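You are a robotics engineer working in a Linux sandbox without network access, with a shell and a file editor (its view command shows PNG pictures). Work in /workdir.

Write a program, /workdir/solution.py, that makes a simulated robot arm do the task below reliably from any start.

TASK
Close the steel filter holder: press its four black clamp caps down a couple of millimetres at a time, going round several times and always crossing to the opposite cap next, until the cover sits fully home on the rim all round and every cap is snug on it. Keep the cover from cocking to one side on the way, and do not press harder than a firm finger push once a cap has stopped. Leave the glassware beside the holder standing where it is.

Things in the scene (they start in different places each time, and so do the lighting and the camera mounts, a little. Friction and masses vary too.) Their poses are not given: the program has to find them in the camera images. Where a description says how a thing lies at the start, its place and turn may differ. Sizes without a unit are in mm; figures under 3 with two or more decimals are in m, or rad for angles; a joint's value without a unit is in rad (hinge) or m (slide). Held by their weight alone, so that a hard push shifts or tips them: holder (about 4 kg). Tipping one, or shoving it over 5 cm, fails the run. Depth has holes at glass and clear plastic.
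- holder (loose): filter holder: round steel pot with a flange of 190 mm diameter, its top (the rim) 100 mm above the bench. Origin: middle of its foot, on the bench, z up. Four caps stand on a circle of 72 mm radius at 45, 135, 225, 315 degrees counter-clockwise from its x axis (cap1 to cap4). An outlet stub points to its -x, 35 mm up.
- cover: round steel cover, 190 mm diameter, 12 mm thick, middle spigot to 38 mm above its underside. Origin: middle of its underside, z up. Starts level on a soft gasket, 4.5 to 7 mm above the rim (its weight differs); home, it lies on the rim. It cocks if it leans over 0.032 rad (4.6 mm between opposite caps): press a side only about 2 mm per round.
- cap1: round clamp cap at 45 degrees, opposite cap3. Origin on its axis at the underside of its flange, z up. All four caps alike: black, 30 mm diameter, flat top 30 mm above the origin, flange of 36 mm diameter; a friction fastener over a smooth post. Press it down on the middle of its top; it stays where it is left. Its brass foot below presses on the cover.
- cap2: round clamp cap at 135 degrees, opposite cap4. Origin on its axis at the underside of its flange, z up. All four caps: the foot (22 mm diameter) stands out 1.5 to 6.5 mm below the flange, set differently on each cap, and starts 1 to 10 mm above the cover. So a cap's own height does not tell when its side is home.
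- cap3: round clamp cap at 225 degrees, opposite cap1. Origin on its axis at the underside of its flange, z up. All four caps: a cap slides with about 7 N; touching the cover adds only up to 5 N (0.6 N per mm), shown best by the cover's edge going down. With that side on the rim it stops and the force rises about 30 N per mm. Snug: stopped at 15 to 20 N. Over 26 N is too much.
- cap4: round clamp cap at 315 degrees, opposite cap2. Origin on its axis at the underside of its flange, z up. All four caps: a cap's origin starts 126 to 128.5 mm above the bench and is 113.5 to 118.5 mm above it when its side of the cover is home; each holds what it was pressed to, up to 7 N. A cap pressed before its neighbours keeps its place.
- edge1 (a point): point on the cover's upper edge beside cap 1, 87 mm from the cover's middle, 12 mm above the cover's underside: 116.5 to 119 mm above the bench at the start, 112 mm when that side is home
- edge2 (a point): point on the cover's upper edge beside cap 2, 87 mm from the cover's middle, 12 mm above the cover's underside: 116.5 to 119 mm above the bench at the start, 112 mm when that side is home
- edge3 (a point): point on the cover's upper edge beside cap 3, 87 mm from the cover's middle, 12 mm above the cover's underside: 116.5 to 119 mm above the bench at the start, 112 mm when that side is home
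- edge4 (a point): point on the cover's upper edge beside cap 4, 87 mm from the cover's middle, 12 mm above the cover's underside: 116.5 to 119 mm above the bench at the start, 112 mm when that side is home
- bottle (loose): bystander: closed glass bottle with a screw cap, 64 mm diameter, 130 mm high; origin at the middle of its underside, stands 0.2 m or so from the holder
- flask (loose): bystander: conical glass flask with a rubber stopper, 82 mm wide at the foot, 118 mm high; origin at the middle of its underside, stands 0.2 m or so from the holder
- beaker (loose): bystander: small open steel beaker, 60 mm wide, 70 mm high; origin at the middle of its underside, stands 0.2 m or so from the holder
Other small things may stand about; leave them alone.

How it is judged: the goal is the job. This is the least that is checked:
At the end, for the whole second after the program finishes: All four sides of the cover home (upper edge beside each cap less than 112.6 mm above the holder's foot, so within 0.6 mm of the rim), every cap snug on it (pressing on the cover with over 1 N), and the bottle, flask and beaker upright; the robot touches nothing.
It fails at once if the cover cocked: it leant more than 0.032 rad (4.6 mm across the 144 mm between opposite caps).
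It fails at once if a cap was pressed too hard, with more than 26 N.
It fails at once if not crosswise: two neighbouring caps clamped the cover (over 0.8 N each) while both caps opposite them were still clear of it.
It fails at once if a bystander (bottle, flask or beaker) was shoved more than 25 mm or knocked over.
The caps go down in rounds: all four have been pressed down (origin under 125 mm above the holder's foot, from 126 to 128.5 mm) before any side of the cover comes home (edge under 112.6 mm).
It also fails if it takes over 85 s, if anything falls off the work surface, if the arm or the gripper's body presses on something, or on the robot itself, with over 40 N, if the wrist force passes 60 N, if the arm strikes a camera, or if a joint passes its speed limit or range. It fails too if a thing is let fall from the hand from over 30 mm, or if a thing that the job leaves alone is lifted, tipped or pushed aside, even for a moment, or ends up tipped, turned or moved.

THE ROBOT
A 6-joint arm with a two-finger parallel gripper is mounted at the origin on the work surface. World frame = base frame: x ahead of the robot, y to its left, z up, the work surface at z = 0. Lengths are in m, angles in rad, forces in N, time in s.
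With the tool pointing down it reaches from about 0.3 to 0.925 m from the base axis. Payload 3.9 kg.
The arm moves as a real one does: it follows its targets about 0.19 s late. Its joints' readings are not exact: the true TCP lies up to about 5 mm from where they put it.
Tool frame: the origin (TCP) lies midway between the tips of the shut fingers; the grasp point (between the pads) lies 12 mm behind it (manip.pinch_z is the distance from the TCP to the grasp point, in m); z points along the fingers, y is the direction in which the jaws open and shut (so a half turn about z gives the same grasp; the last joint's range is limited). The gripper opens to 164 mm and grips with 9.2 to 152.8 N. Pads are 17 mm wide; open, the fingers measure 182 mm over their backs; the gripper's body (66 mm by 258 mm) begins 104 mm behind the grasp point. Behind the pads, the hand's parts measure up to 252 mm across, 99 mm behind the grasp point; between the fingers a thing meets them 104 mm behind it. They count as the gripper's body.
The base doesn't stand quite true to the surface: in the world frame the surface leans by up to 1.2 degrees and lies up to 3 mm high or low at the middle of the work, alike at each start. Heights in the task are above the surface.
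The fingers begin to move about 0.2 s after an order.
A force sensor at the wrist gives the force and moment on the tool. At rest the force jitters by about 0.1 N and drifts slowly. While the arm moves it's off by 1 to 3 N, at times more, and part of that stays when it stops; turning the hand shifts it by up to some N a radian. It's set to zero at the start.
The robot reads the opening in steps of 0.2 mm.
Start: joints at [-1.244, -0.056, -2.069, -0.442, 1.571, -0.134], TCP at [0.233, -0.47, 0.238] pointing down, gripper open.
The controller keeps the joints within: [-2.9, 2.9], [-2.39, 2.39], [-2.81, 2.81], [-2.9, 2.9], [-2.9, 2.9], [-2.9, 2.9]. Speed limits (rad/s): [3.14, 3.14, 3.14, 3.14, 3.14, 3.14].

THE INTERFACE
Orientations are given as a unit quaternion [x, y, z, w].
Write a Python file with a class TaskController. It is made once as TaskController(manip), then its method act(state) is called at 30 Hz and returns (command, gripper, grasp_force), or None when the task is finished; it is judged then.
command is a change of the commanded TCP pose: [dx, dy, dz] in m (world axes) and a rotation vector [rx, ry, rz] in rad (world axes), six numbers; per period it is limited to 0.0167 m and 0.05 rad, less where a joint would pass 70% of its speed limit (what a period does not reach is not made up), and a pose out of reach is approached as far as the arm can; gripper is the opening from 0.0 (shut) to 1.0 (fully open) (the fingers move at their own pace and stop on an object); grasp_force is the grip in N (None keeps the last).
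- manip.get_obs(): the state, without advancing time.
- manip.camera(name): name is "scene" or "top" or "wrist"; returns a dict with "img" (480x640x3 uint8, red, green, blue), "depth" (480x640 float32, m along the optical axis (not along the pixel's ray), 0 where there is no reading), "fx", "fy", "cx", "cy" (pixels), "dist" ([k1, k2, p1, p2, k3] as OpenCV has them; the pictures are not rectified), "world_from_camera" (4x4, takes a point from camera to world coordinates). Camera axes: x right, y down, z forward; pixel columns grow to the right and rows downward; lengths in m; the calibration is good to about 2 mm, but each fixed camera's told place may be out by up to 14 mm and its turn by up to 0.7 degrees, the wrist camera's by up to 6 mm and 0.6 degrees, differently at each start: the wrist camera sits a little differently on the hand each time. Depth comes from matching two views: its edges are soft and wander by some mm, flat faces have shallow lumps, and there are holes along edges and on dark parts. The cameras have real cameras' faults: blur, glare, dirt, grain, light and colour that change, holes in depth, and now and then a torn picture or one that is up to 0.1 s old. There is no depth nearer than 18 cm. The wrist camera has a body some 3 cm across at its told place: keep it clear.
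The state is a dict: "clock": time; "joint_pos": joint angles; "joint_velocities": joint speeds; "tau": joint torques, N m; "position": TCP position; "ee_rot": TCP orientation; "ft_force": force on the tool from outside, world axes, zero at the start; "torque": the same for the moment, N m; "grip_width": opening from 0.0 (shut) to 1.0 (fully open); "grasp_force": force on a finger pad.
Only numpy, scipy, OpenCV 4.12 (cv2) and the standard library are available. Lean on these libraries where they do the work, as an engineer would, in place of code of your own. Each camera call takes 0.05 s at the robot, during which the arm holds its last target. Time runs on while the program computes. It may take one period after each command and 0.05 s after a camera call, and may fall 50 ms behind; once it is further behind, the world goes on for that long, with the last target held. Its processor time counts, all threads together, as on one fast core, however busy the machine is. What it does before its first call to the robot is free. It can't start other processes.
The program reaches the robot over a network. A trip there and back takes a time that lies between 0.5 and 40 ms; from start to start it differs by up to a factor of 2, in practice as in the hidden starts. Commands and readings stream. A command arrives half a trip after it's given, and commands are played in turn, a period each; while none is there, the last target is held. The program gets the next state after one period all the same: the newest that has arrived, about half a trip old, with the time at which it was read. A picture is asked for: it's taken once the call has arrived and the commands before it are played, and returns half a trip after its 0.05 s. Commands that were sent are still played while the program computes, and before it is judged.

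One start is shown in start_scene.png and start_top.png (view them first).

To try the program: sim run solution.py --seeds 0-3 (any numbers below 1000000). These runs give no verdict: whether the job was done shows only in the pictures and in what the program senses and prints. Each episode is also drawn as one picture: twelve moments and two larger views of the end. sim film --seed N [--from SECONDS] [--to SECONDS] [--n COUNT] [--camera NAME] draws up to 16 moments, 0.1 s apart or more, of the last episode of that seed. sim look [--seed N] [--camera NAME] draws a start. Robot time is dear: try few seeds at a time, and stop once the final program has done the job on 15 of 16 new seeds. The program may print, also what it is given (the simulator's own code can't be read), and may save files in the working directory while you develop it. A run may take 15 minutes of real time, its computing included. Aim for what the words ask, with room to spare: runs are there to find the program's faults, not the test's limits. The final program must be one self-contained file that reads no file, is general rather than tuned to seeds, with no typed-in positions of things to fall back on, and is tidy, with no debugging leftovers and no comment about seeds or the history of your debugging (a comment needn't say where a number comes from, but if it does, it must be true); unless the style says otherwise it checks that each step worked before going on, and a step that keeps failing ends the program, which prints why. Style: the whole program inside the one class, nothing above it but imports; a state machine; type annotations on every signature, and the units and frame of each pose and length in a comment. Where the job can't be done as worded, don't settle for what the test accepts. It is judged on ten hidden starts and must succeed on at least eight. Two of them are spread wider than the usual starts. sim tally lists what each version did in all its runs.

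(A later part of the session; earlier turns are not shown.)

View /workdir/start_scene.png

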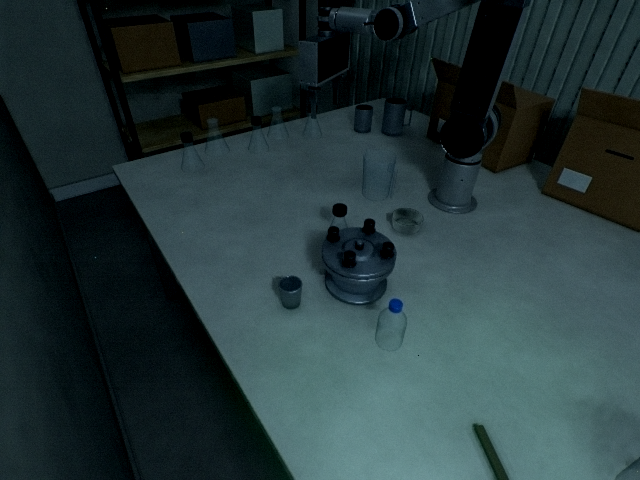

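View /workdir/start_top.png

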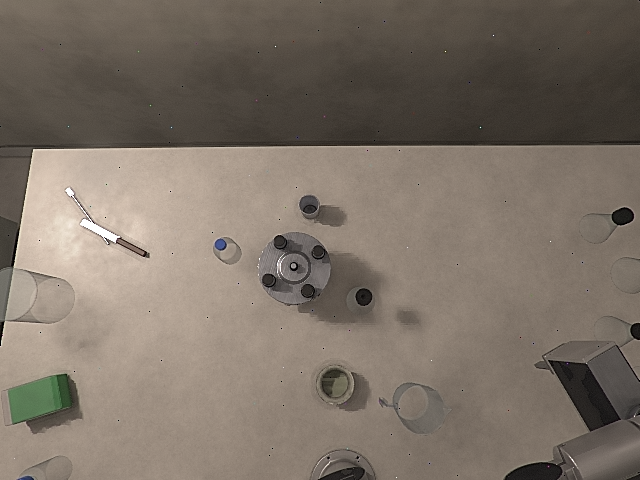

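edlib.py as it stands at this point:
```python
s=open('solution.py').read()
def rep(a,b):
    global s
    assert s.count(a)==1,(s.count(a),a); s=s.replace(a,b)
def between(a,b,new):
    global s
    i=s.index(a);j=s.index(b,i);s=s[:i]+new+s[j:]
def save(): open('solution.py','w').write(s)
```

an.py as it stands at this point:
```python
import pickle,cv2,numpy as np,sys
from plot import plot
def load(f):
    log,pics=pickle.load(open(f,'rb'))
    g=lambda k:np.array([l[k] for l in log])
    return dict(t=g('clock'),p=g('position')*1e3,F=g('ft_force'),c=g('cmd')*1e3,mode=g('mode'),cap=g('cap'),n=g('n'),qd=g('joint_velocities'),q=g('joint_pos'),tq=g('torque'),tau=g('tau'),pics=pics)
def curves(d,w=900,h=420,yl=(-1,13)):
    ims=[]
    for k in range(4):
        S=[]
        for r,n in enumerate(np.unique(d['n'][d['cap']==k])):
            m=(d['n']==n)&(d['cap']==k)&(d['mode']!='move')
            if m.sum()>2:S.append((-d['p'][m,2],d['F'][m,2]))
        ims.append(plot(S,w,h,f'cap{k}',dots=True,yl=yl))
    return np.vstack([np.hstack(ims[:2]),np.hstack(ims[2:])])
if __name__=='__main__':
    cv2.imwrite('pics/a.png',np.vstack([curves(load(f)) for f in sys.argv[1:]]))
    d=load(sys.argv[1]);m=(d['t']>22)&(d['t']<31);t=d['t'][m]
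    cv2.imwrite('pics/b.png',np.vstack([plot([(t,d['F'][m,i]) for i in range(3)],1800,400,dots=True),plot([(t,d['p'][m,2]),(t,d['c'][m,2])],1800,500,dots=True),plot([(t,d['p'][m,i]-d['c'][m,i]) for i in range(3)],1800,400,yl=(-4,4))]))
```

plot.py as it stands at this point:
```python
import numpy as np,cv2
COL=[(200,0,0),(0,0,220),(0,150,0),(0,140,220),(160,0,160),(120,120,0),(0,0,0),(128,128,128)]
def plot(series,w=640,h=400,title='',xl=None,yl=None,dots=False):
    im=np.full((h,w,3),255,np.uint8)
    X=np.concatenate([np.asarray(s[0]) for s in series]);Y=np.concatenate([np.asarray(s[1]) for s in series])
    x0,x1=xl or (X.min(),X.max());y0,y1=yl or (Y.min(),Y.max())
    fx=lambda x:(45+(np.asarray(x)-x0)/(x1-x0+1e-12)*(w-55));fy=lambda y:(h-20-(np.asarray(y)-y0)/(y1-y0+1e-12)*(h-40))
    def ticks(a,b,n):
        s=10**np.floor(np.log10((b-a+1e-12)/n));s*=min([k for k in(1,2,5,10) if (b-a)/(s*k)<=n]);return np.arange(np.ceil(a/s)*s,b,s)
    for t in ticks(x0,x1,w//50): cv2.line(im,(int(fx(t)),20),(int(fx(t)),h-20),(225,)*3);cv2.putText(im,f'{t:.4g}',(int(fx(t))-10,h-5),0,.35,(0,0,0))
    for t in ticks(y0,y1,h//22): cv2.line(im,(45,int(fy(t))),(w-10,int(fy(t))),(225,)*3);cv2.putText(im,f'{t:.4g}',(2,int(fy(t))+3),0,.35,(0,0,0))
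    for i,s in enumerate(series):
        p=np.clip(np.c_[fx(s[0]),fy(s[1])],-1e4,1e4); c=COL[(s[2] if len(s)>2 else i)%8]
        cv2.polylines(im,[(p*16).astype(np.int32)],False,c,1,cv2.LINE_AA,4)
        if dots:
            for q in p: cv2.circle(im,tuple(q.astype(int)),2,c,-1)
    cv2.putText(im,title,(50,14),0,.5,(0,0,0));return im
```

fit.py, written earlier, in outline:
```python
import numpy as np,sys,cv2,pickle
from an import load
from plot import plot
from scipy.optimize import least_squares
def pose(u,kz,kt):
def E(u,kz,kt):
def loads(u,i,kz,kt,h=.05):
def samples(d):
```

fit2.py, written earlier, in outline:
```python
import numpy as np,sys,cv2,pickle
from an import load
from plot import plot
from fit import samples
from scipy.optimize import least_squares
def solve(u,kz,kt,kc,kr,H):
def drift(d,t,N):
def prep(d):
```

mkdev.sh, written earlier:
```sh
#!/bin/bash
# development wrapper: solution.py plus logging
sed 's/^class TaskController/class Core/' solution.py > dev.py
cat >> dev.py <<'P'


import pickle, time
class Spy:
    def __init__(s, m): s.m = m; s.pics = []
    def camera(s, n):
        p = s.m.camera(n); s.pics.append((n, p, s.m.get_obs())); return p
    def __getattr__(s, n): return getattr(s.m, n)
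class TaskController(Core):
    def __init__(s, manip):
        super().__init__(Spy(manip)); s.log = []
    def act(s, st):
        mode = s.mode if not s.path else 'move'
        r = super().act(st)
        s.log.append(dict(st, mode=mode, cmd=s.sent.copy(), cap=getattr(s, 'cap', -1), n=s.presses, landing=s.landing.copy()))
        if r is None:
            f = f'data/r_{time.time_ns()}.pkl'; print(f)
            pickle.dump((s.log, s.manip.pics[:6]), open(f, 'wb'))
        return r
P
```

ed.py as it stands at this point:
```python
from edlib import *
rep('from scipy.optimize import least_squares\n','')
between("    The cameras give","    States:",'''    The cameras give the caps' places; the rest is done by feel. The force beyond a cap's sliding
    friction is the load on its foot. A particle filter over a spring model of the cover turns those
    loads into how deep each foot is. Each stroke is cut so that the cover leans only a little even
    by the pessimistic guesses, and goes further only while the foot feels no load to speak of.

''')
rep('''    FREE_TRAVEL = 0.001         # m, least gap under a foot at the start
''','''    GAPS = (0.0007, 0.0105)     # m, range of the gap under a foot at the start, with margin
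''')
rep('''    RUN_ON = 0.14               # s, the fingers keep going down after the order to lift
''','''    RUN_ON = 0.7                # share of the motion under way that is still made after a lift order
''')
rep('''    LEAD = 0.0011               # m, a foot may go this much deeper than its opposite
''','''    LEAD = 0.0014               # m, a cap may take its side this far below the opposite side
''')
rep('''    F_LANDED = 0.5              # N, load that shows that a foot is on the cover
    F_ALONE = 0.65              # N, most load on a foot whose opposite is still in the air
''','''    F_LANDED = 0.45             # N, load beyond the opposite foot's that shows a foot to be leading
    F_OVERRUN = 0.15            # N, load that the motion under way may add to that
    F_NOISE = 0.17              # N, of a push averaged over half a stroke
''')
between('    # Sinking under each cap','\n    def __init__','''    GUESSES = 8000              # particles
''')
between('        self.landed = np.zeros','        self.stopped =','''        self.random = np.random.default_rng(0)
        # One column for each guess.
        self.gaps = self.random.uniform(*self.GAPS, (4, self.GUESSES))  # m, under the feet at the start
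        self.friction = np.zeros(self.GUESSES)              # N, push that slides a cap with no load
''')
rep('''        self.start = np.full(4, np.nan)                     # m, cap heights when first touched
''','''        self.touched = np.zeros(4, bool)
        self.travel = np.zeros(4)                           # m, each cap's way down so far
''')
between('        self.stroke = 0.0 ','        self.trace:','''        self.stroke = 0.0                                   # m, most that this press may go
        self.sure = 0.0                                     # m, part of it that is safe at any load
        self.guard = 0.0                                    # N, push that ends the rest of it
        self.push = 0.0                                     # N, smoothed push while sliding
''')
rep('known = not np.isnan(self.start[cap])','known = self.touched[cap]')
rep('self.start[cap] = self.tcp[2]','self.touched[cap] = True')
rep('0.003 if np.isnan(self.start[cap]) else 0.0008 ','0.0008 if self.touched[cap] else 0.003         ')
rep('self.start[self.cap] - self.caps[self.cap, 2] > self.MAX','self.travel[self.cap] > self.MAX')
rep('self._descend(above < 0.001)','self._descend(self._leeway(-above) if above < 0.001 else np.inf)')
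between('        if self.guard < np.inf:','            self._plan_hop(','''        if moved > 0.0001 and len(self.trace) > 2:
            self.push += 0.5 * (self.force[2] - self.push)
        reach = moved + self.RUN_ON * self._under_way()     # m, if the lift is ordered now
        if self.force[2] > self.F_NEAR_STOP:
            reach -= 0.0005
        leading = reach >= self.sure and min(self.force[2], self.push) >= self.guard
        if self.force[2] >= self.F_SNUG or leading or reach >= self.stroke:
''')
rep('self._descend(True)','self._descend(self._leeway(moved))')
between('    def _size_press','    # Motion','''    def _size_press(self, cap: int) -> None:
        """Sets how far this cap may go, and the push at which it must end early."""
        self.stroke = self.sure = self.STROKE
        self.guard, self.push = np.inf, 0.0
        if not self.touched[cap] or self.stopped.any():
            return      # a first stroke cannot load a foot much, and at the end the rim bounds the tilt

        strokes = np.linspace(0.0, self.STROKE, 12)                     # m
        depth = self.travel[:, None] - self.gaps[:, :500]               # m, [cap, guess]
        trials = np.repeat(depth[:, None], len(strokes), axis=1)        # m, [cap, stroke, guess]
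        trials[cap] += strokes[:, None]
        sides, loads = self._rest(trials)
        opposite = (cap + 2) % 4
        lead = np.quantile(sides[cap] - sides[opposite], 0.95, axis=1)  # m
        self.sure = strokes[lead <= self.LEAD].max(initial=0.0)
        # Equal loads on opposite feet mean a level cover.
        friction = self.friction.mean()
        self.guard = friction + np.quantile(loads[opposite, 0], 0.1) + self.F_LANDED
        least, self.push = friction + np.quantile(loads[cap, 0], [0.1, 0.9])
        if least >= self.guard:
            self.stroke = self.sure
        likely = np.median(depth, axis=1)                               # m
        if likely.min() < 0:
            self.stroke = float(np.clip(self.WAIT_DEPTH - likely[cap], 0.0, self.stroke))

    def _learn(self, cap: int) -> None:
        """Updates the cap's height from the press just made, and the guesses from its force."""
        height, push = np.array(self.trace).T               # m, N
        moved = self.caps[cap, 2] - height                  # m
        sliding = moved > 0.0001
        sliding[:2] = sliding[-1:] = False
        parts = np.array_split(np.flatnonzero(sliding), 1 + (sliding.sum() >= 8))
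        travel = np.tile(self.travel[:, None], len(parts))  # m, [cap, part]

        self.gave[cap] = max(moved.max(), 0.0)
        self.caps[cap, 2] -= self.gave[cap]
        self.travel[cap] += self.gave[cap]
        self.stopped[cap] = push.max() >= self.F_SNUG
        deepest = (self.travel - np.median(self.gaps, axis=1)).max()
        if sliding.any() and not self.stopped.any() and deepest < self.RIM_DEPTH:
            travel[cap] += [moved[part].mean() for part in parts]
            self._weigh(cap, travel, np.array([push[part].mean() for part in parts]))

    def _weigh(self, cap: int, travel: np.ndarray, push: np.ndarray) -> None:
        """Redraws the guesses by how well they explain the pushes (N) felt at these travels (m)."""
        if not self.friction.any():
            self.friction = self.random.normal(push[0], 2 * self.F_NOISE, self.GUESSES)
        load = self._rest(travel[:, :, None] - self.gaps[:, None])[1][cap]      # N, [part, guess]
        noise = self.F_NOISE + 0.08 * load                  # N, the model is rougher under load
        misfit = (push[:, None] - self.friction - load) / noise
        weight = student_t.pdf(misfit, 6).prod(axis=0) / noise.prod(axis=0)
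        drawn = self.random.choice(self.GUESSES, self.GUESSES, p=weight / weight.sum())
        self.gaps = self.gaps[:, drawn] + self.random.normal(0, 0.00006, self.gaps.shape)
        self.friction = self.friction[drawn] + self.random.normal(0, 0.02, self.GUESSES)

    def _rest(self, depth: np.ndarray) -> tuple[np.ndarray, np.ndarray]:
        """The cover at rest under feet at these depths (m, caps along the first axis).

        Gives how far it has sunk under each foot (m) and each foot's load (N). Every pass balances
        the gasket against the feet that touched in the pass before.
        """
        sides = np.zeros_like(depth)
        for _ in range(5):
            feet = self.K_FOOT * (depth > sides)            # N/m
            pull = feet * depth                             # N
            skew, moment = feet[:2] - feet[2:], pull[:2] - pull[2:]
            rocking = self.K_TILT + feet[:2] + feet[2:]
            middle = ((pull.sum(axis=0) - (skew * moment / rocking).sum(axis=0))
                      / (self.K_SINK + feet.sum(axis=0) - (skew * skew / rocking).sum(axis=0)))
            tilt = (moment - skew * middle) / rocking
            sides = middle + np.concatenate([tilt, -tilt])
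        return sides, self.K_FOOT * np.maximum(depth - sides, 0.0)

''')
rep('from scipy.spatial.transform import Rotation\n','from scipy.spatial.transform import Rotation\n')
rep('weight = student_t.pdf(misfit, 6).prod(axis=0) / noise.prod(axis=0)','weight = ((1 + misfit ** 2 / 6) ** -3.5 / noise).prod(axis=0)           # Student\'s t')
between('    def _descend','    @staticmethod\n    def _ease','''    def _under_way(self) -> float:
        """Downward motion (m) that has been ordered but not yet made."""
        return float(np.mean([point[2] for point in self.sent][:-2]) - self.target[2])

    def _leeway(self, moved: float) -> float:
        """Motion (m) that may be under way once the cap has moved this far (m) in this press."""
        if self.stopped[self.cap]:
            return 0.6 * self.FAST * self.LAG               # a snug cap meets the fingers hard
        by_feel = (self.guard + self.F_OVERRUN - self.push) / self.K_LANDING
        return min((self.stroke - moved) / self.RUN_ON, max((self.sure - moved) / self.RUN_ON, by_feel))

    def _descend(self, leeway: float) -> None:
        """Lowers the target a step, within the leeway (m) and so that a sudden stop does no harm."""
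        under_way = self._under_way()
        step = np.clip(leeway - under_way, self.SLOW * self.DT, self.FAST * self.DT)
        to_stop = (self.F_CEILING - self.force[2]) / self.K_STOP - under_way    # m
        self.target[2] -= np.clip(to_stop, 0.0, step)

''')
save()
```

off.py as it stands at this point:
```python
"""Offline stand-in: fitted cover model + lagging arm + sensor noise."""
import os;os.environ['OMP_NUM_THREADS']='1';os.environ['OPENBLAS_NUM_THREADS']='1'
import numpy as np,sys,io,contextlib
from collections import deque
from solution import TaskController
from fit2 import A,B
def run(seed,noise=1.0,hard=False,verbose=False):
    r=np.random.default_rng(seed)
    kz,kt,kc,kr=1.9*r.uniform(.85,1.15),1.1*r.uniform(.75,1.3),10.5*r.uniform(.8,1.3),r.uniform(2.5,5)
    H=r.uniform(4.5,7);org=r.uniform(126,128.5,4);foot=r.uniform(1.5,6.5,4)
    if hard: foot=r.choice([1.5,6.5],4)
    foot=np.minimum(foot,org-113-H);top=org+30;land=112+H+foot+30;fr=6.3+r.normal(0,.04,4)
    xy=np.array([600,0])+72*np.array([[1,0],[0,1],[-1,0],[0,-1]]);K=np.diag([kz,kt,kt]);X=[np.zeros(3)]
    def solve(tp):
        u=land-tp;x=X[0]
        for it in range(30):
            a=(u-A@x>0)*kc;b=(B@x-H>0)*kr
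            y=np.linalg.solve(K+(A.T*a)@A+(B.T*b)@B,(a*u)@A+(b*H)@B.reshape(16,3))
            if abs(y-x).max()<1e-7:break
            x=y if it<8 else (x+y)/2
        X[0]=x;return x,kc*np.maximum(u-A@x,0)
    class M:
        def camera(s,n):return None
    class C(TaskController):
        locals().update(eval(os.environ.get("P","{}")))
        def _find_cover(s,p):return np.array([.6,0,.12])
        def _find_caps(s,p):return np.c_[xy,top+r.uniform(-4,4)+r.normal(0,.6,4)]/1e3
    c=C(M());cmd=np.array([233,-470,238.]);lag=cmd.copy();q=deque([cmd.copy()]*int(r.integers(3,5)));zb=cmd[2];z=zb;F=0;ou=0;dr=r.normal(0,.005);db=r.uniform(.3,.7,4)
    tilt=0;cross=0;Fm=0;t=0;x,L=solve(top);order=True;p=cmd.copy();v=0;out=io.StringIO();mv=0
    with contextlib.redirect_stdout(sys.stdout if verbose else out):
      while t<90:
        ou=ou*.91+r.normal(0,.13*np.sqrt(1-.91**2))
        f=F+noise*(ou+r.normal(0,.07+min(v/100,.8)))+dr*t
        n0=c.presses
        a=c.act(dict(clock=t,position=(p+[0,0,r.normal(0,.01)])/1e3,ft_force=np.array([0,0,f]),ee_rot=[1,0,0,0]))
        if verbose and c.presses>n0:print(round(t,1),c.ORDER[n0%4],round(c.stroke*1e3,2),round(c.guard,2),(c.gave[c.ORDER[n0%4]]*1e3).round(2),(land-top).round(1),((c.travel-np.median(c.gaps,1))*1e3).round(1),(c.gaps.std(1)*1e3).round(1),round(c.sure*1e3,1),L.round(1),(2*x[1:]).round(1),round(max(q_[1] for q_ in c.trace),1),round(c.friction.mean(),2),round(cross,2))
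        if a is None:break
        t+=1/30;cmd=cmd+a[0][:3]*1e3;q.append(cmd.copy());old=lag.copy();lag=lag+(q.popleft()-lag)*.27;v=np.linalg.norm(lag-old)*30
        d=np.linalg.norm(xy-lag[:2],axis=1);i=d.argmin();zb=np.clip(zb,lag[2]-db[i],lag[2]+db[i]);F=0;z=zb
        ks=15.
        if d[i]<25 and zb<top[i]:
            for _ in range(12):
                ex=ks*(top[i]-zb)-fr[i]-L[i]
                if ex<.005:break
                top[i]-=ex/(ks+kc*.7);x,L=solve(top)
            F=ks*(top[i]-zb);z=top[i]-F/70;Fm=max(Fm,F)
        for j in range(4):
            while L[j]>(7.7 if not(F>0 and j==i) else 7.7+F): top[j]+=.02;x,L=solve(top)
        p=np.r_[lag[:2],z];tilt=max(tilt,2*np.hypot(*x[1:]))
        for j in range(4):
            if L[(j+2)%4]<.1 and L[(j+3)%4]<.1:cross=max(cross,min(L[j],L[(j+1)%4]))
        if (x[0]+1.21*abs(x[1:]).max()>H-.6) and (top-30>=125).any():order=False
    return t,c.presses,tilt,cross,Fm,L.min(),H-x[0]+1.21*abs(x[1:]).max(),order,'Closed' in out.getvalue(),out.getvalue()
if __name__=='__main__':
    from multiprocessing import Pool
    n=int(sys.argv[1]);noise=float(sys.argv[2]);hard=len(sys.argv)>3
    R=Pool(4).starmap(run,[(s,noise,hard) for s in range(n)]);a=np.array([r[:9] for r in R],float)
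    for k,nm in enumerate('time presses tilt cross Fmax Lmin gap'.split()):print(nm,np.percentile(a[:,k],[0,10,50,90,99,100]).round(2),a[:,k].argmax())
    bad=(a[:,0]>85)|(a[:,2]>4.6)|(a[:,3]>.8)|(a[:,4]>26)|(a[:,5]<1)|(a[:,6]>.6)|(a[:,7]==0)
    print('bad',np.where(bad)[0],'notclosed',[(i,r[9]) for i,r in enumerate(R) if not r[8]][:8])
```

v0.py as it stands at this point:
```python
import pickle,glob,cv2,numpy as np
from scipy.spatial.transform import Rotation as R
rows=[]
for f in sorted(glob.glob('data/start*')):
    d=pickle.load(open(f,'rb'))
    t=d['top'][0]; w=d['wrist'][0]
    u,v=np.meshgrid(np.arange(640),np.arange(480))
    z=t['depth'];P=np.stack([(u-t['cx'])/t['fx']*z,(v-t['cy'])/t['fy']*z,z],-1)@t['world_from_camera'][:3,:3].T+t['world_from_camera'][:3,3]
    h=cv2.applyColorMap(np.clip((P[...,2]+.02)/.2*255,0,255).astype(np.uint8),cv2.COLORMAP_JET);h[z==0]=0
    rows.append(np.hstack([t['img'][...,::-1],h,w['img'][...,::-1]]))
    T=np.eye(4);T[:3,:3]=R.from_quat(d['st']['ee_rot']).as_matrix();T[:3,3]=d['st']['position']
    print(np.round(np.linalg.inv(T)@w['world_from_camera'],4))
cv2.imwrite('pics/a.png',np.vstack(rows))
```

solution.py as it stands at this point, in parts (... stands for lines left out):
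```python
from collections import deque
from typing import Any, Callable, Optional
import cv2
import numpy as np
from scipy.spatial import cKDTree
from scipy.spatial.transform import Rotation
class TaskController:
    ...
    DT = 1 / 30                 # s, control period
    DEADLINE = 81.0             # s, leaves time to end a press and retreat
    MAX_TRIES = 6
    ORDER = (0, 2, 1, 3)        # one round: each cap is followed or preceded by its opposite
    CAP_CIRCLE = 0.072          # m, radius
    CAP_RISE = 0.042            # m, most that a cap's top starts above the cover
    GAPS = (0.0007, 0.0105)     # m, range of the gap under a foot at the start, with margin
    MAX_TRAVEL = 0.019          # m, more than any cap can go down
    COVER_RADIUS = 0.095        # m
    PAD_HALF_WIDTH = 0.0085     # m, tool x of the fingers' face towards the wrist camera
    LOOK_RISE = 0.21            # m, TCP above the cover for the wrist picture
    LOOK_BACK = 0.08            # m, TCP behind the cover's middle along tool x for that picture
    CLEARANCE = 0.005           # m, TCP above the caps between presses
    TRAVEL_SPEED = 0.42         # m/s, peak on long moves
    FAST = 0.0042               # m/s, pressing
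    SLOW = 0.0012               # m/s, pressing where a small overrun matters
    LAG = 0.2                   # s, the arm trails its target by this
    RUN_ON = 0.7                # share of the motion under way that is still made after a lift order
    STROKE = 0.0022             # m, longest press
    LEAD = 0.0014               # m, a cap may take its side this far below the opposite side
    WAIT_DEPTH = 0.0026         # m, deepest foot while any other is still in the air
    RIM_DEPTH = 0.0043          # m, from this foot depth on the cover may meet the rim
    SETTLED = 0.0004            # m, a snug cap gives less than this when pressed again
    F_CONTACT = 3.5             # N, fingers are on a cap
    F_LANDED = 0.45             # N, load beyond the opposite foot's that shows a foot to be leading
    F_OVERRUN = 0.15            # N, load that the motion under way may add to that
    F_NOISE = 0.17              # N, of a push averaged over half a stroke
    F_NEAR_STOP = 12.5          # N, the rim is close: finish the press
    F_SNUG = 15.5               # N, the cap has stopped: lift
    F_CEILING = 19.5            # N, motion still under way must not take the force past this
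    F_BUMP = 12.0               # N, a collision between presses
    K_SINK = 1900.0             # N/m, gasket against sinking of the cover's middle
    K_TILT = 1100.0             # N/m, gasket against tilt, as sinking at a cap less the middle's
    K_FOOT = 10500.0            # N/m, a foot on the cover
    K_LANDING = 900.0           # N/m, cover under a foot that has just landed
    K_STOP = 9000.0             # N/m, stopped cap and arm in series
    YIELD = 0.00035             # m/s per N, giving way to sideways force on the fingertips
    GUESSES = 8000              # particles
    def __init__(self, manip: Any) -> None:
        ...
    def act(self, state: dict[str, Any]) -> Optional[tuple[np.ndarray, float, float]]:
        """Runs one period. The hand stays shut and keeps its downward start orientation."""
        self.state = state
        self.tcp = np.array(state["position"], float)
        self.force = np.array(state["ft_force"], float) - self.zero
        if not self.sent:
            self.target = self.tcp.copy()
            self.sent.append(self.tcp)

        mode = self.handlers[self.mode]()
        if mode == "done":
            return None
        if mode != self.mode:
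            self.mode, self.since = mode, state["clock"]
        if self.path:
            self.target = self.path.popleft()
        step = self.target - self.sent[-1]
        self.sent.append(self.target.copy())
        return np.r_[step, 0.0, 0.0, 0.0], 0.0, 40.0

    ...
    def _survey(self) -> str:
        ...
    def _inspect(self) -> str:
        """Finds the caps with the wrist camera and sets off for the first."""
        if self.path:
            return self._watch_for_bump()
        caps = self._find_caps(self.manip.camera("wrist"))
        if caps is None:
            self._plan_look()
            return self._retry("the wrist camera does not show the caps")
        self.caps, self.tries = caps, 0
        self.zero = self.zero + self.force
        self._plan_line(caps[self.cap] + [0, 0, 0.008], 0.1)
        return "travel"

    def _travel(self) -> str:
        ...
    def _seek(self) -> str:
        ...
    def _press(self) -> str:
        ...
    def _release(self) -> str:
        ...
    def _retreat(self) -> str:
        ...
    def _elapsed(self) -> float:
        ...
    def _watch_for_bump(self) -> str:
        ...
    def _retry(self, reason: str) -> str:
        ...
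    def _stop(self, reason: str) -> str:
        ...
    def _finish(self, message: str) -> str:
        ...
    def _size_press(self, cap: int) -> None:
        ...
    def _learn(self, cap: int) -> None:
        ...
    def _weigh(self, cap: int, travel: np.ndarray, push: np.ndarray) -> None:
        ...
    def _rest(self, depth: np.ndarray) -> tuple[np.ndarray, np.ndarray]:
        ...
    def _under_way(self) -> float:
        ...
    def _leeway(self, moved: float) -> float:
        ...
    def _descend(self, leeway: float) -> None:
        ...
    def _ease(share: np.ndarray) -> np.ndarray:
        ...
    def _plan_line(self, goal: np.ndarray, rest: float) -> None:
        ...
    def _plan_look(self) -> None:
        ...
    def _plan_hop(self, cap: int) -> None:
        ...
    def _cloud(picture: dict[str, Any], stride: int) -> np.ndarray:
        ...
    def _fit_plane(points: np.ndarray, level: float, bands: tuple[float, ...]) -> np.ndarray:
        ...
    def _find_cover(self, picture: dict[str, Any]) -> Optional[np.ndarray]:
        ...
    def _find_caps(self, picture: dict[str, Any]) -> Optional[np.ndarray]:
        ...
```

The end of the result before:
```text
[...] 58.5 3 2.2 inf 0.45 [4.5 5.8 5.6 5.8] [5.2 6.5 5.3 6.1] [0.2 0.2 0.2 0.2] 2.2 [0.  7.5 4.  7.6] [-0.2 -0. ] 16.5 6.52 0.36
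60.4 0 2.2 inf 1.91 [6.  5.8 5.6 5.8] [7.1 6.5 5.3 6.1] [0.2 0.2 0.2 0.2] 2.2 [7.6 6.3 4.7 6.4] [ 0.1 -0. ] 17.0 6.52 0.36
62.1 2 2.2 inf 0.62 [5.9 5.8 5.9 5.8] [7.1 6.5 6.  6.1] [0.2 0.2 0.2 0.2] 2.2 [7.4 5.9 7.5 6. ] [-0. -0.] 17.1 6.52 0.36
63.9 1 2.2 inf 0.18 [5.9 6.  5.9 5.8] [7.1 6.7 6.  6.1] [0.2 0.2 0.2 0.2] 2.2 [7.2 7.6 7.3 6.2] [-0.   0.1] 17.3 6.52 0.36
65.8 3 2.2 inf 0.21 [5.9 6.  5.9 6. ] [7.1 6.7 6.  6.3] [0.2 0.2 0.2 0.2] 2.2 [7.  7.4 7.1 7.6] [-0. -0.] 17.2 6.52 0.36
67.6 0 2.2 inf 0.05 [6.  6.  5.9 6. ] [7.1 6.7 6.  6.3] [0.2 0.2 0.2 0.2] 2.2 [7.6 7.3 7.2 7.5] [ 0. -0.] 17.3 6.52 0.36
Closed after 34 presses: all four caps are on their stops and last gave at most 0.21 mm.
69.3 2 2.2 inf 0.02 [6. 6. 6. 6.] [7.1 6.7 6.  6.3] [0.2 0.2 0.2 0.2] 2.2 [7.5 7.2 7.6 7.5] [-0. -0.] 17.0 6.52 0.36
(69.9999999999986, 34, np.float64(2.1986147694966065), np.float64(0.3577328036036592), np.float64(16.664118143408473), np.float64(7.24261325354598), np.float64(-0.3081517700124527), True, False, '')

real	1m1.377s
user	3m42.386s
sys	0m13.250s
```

```bash
cd /workdir; cat > ed.py <<'E'
from edlib import *
rep('GUESSES = 8000              # particles','''F_DRIFT = 0.006             # N/s, of the force sensor
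    GUESSES = 500               # particles''')
between('        # One column for each guess.','        self.stopped =','''        # One column a guess: four starting gaps (m), the push that slides a free cap (N), its drift (N/s).
        self.guesses = np.vstack([self.random.uniform(*self.GAPS, (4, self.GUESSES)),
                                  np.zeros(self.GUESSES), self.random.normal(0, self.F_DRIFT, self.GUESSES)])
        self.scores = np.zeros(self.GUESSES)                # log posterior of each guess
        self.readings = np.zeros((6, 0))                    # a column: four travels m, push N, clock s
        self.read_caps = np.zeros(0, int)                   # the cap pressed in each reading
''')
rep('''        if self.path:
            return self._watch_for_bump()
        self._size_press''','''        if self.path:
            self._stir()
            return self._watch_for_bump()
        self._size_press''')
rep('self.gaps[:, :500]               #','self.guesses[:4]                 #')
rep('friction = self.friction.mean()','friction = np.mean(self.guesses[4] + self.guesses[5] * self.state["clock"])')
between('        deepest = (self.travel','    def _rest(','''        if sliding.any() and self._clear_of_rim():
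            travel[cap] += [moved[part].mean() for part in parts]
            self._weigh(cap, travel, np.array([push[part].mean() for part in parts]))

    def _clear_of_rim(self) -> bool:
        deepest = (self.travel - np.median(self.guesses[:4], axis=1)).max()     # m
        return deepest < self.RIM_DEPTH and not self.stopped.any()

    def _weigh(self, cap: int, travel: np.ndarray, push: np.ndarray) -> None:
        """Adds the pushes (N) felt at these travels (m) and redraws the guesses to suit them."""
        clock = self.state["clock"]
        if not self.read_caps.size:
            self.guesses[4] = self.random.normal(push[0], 2 * self.F_NOISE, self.GUESSES)
        self.readings = np.hstack([self.readings, np.vstack([travel, push, np.full(len(push), clock)])])
        self.read_caps = np.r_[self.read_caps, [cap] * len(push)]
        scores = self._score(self.guesses)
        drawn = self.random.choice(self.GUESSES, self.GUESSES, p=softmax(scores - self.scores))
        self.guesses, self.scores = self.guesses[:, drawn], scores[drawn]

    def _stir(self) -> None:
        """One Metropolis step, which lets the guesses find any explanation that they have lost."""
        if not self.read_caps.size or self.stopped.any():
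            return
        count = self.GUESSES
        moves = 0.6 * (self.random.permutation(self.guesses, axis=1) - self.random.permutation(self.guesses, axis=1))
        moves[4] += self.random.normal(0, 0.02, count)
        jumpers = np.flatnonzero(self.random.random(count) < 0.6)
        moves[:, jumpers] = 0.0
        sizes = self.random.choice([0.0003, 0.001, 0.003], len(jumpers))        # m
        moves[self.random.integers(4, size=len(jumpers)), jumpers] = self.random.normal(0, sizes)
        scores = self._score(self.guesses + moves)
        taken = scores - self.scores > -self.random.exponential(size=count)
        self.guesses[:, taken] += moves[:, taken]
        self.scores[taken] = scores[taken]

    def _score(self, guesses: np.ndarray) -> np.ndarray:
        """Log posterior of each guess, with Student's t noise on the readings."""
        gaps, friction, drift = guesses[:4], guesses[4], guesses[5]
        push, clock = self.readings[4:, :, None]
        loads = self._rest((self.readings[:4, :, None] - gaps[:, None]).astype(np.float32))[1]
        load = loads[self.read_caps, np.arange(len(push))]  # N, [reading, guess]
        noise = self.F_NOISE + 0.1 * load                   # N, the model is rougher under load
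        misfit = (push - friction - drift * clock - load) / noise
        score = -(3.5 * np.log1p(misfit ** 2 / 6) + np.log(noise)).sum(axis=0) - (drift / self.F_DRIFT) ** 2 / 2
        return np.where(((gaps >= self.GAPS[0]) & (gaps <= self.GAPS[1])).all(axis=0), score, -np.inf)

''')
rep('from scipy.spatial.transform import Rotation\n','from scipy.spatial.transform import Rotation\nfrom scipy.special import softmax\n')
rep('feet = self.K_FOOT * (depth > sides)            # N/m','feet = np.float32(self.K_FOOT) * (depth > sides)    # N/m')
save()
E
python3 ed.py; sed -i 's/c\.gaps/c.guesses[:4]/g; s/c.friction.mean()/c.guesses[4].mean()/' off.py; sed -i 's/s.gaps\[:,:200\]/s.guesses[:4]/' mkdev.sh
time python3 off.py 400 1;  python3 off.py 200 1.3 hard;  python3 off.py 200 2;python3 -c "
import off,numpy as np
np.set_printoptions(linewidth=170,suppress=True)
print(off.run(309,verbose=True))"
```

```text
time [56.57 63.87 69.38 74.17 78.04 79.87] 75
presses [28. 31. 35. 37. 40. 41.] 75
tilt [1.   1.38 1.67 2.05 2.41 2.53] 184
cross [0.   0.   0.25 0.59 0.76 0.84] 125
Fmax [16.06 16.67 17.21 17.77 18.32 18.73] 14
Lmin [6.89 7.16 7.32 7.43 7.51 7.54] 153
gap [-0.49 -0.39 -0.3  -0.24 -0.21 -0.2 ] 333
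bad [125 147] notclosed []
time [52.77 62.29 70.77 76.41 80.67 82.8 ] 53
presses [25. 31. 36. 39. 41. 43.] 53
tilt [0.94 1.31 1.74 2.25 2.68 2.89] 114
cross [0.   0.   0.22 0.67 0.83 0.87] 36
Fmax [15.65 16.7  17.32 17.75 18.18 18.28] 199
Lmin [6.9  7.18 7.32 7.44 7.51 7.54] 66
gap [-0.49 -0.39 -0.3  -0.24 -0.21 -0.2 ] 176
bad [ 34  36  47 107 136] notclosed []
time [55.33 65.86 72.28 78.99 83.2  83.33] 127
presses [27.   33.   37.   41.   44.01 45.  ] 127
tilt [1.05 1.46 1.98 2.55 3.47 4.41] 151
cross [0.   0.   0.18 0.73 1.28 7.13] 78
Fmax [16.13 16.72 17.39 18.08 18.94 19.13] 174
Lmin [6.86 7.17 7.33 7.44 7.5  7.54] 113
gap [-0.49 -0.39 -0.3  -0.24 -0.21 -0.19] 176
bad [ 20  45  57  68  78  95  97 102 112 147 151 159 179 199] notclosed []
6.0 0 2.2 inf 2.1 [-5.9 -7.2 -4.5 -5.2] [-4.  -5.2 -4.6 -5.3] [2.7 2.8 3.  2.7] 2.2 [0. 0. 0. 0.] [0. 0.] 6.5 6.27 0
8.5 2 2.2 inf 2.03 [-5.9 -7.2 -2.5 -5.2] [-3.3 -5.7 -3.4 -5.5] [2.6 2.7 2.8 2.8] 2.2 [0. 0. 0. 0.] [0. 0.] 6.9 6.31 0
11.0 1 2.2 inf 2.15 [-5.9 -5.1 -2.5 -5.2] [-3.8 -3.6 -3.6 -5.6] [2.7 2.6 2.7 2.6] 2.2 [0. 0. 0. 0.] [0. 0.] 6.5 6.29 0
13.5 3 2.2 inf 2.05 [-5.9 -5.1 -2.5 -3.2] [-4.1 -3.7 -3.1 -3.6] [2.6 2.7 2.6 2.6] 2.2 [0. 0. 0. 0.] [0. 0.] 6.7 6.31 0
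15.5 0 2.2 6.77 2.15 [-3.7 -5.1 -2.5 -3.2] [-2.6 -4.1 -3.4 -3.9] [2.1 2.6 2.6 2.7] 0.8 [0. 0. 0. 0.] [0. 0.] 6.6 6.32 0
17.2 2 2.2 6.8 0.99 [-3.7 -5.1 -1.5 -3.2] [-2.4 -3.5 -1.  -3.9] [2.1 2.8 2.8 2.5] 0.6 [0. 0. 0. 0.] [0. 0.] 6.9 6.33 0
19.1 1 2.2 6.84 2.12 [-3.7 -3.  -1.5 -3.2] [-2.8 -2.9 -1.5 -3.5] [2.1 2.  2.5 2.7] 0.8 [0. 0. 0. 0.] [0. 0.] 6.6 6.33 0
21.1 3 2.2 6.84 2.08 [-3.7 -3.  -1.5 -1.1] [-3.2 -2.6 -0.8 -2.9] [2.1 2.  2.6 2.2] 1.0 [0. 0. 0. 0.] [0. 0.] 6.6 6.33 0
23.1 0 2.2 6.8 1.9 [-1.8 -3.  -1.5 -1.1] [-0.7 -2.9 -1.2 -2.8] [1.7 2.  2.7 2. ] 0.8 [0. 0. 0. 0.] [0. 0.] 6.9 6.31 0
25.4 2 2.2 6.85 2.12 [-1.8 -3.   0.6 -1.1] [-1.  -2.9 -1.7 -3.5] [1.8 1.9 1.9 2. ] 0.2 [0.  0.  0.3 0. ] [-0.8  0. ] 7.0 6.31 0
27.3 1 2.2 6.9 2.06 [-1.8 -0.9  0.6 -1.1] [-0.9 -1.3 -1.6 -3.3] [1.7 1.4 1.9 2. ] 1.0 [0.  0.  0.3 0. ] [-0.8  0. ] 6.6 6.31 0
29.5 3 2.2 6.9 2.17 [-1.8 -0.9  0.6  1.1] [-0.7 -1.5 -1.4 -1. ] [1.7 1.5 2.  1.7] 1.2 [0.  0.  0.2 0.6] [-0.4 -1.3] 7.0 6.3 0.25
31.9 0 2.2 6.94 2.16 [ 0.4 -0.9  0.6  1.1] [-0.3 -1.5 -2.1 -1.1] [1.1 1.4 1.9 1.6] 0.0 [0.1 0.  0.2 0.5] [-0.3 -1.2] 7.0 6.29 0.25
33.5 2 2.2 6.99 0.46 [ 0.4 -0.9  1.1  1.1] [-0.8 -1.4  1.1 -1.1] [1.  1.5 0.6 1.6] 0.2 [0.3 0.  0.6 0.3] [-0.7 -0.8] 7.4 6.29 0.25
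35.4 1 2.2 7.0 1.9 [0.4 1.  1.1 1.1] [-0.7  0.9  1.  -1. ] [0.9 1.2 0.9 1.6] 0.8 [0.  0.8 0.1 0.8] [-0.2 -0.1] 7.2 6.28 0.25
37.0 3 2.2 7.03 0.31 [0.4 1.  1.1 1.4] [-0.6  1.   1.1  1.2] [0.8 1.1 0.9 0.5] 0.4 [0.  0.9 0.  1.1] [ 0.  -0.4] 7.9 6.28 0.25
38.7 0 2.2 7.02 1.42 [1.8 1.  1.1 1.4] [1.6 1.  1.1 1.2] [0.4 0.8 0.6 0.4] 1.4 [1.3 0.  1.  0. ] [ 0.7 -0.1] 7.9 6.27 0.25
40.3 2 2.2 7.91 1.16 [1.8 1.  2.2 1.4] [1.5 1.  2.2 1.1] [0.3 0.8 0.2 0.4] 1.2 [1.5 0.  1.7 0. ] [-0.5  0. ] 8.3 6.28 0.25
42.2 1 2.2 7.05 1.79 [1.8 2.7 2.2 1.4] [1.6 2.7 2.2 1.1] [0.3 0.2 0.2 0.2] 1.0 [0.3 1.6 0.5 1.1] [-0.5  1.3] 8.1 6.29 0.25
44.1 3 2.2 8.0 2.02 [1.8 2.7 2.2 3.4] [1.7 2.7 2.2 3.2] [0.3 0.2 0.2 0.2] 2.2 [0.  2.4 0.  2.6] [ 0.  -0.6] 9.8 6.3 0.25
45.8 0 2.2 7.05 1.67 [3.4 2.7 2.2 3.4] [3.3 2.7 2.1 3.1] [0.2 0.2 0.2 0.2] 1.4 [0.4 2.2 0.  2.4] [ 1.  -0.6] 7.3 6.28 0.25
47.7 2 2.2 7.56 2.06 [3.4 2.7 4.3 3.4] [3.4 2.7 4.1 3.1] [0.2 0.2 0.2 0.2] 2.2 [3.  0.  3.3 0. ] [-0.8  0. ] 10.0 6.29 0.25
49.4 1 2.2 7.11 1.45 [3.4 4.2 4.3 3.4] [3.3 4.1 4.1 3.1] [0.2 0.2 0.2 0.2] 1.2 [1.9 1.3 2.2 1. ] [-0.8  0.8] 8.1 6.29 0.25
51.3 3 2.2 8.28 1.67 [3.4 4.2 4.3 5. ] [3.3 4.1 4.1 4.8] [0.2 0.2 0.2 0.2] 1.8 [0.  3.6 0.  4. ] [ 0.  -0.8] 10.4 6.29 0.25
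53.0 0 2.2 7.14 1.47 [4.9 4.2 4.3 5. ] [4.8 4.1 4.1 4.8] [0.2 0.2 0.2 0.2] 1.6 [1.9 1.9 1.7 2.3] [ 0.6 -0.8] 9.3 6.29 0.25
54.7 2 2.2 9.03 1.41 [4.9 4.2 5.6 5. ] [4.8 4.1 5.5 4.8] [0.2 0.2 0.2 0.2] 1.6 [3.8 0.  6.  0.6] [-0.6 -0.2] 12.8 6.29 0.25
56.4 1 2.2 7.17 1.4 [4.9 5.5 5.6 5. ] [4.8 5.5 5.5 4.8] [0.2 0.2 0.2 0.2] 1.6 [1.1 4.9 5.1 2.1] [-0.4  0.3] 11.9 6.29 0.25
58.3 3 2.2 9.5 1.15 [4.9 5.5 5.6 5.8] [4.8 5.5 5.5 5.9] [0.2 0.2 0.2 0.2] 1.6 [0.  4.9 4.1 7.7] [-0.2 -0.1] 17.3 6.29 0.25
60.2 0 2.2 inf 1.41 [5.9 5.5 5.6 5.8] [6.2 5.5 5.5 5.9] [0.2 0.2 0.2 0.2] 2.2 [7.6 3.7 4.8 6.5] [ 0.1 -0.1] 16.9 6.29 0.25
61.8 2 2.2 inf 0.57 [5.9 5.5 5.9 5.8] [6.2 5.5 6.1 5.9] [0.2 0.2 0.2 0.2] 2.2 [7.5 3.3 7.6 6.1] [-0.  -0.1] 17.0 6.29 0.25
63.5 1 2.2 inf 0.78 [5.9 6.  5.9 5.8] [6.2 6.3 6.1 5.9] [0.2 0.2 0.2 0.2] 2.2 [6.8 7.7 6.9 6.4] [-0.  0.] 17.1 6.29 0.25
65.4 3 2.2 inf 0.17 [5.9 5.9 5.9 6. ] [6.2 6.3 6.1 6.1] [0.2 0.2 0.2 0.2] 2.2 [6.7 7.4 6.8 7.5] [-0. -0.] 17.2 6.29 0.25
67.2 0 2.2 inf 0.07 [6.  5.9 5.9 6. ] [6.3 6.3 6.1 6.1] [0.2 0.2 0.2 0.2] 2.2 [7.6 7.2 6.9 7.4] [ 0. -0.] 17.2 6.29 0.25
68.9 2 2.2 inf 0.1 [6.  5.9 6.  6. ] [6.3 6.3 6.2 6.1] [0.2 0.2 0.2 0.2] 2.2 [7.3 7.2 7.5 7.3] [-0. -0.] 16.9 6.29 0.25
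Closed after 35 presses: all four caps are on their stops and last gave at most 0.17 mm.
70.6 1 2.2 inf 0.0 [6. 6. 6. 6.] [6.3 6.3 6.2 6.1] [0.2 0.2 0.2 0.2] 2.2 [7.2 7.7 7.4 7.4] [-0.  0.] 17.0 6.29 0.25
(71.33333333333185, 35, np.float64(1.393608800274099), np.float64(0.2536478989106518), np.float64(16.760063869335653), np.float64(7.226916427759461), np.float64(-0.3062654141099743), True, False, '')

real	2m32.371s
user	8m28.167s
sys	1m17.972s
```

View /workdir/pics/a.png

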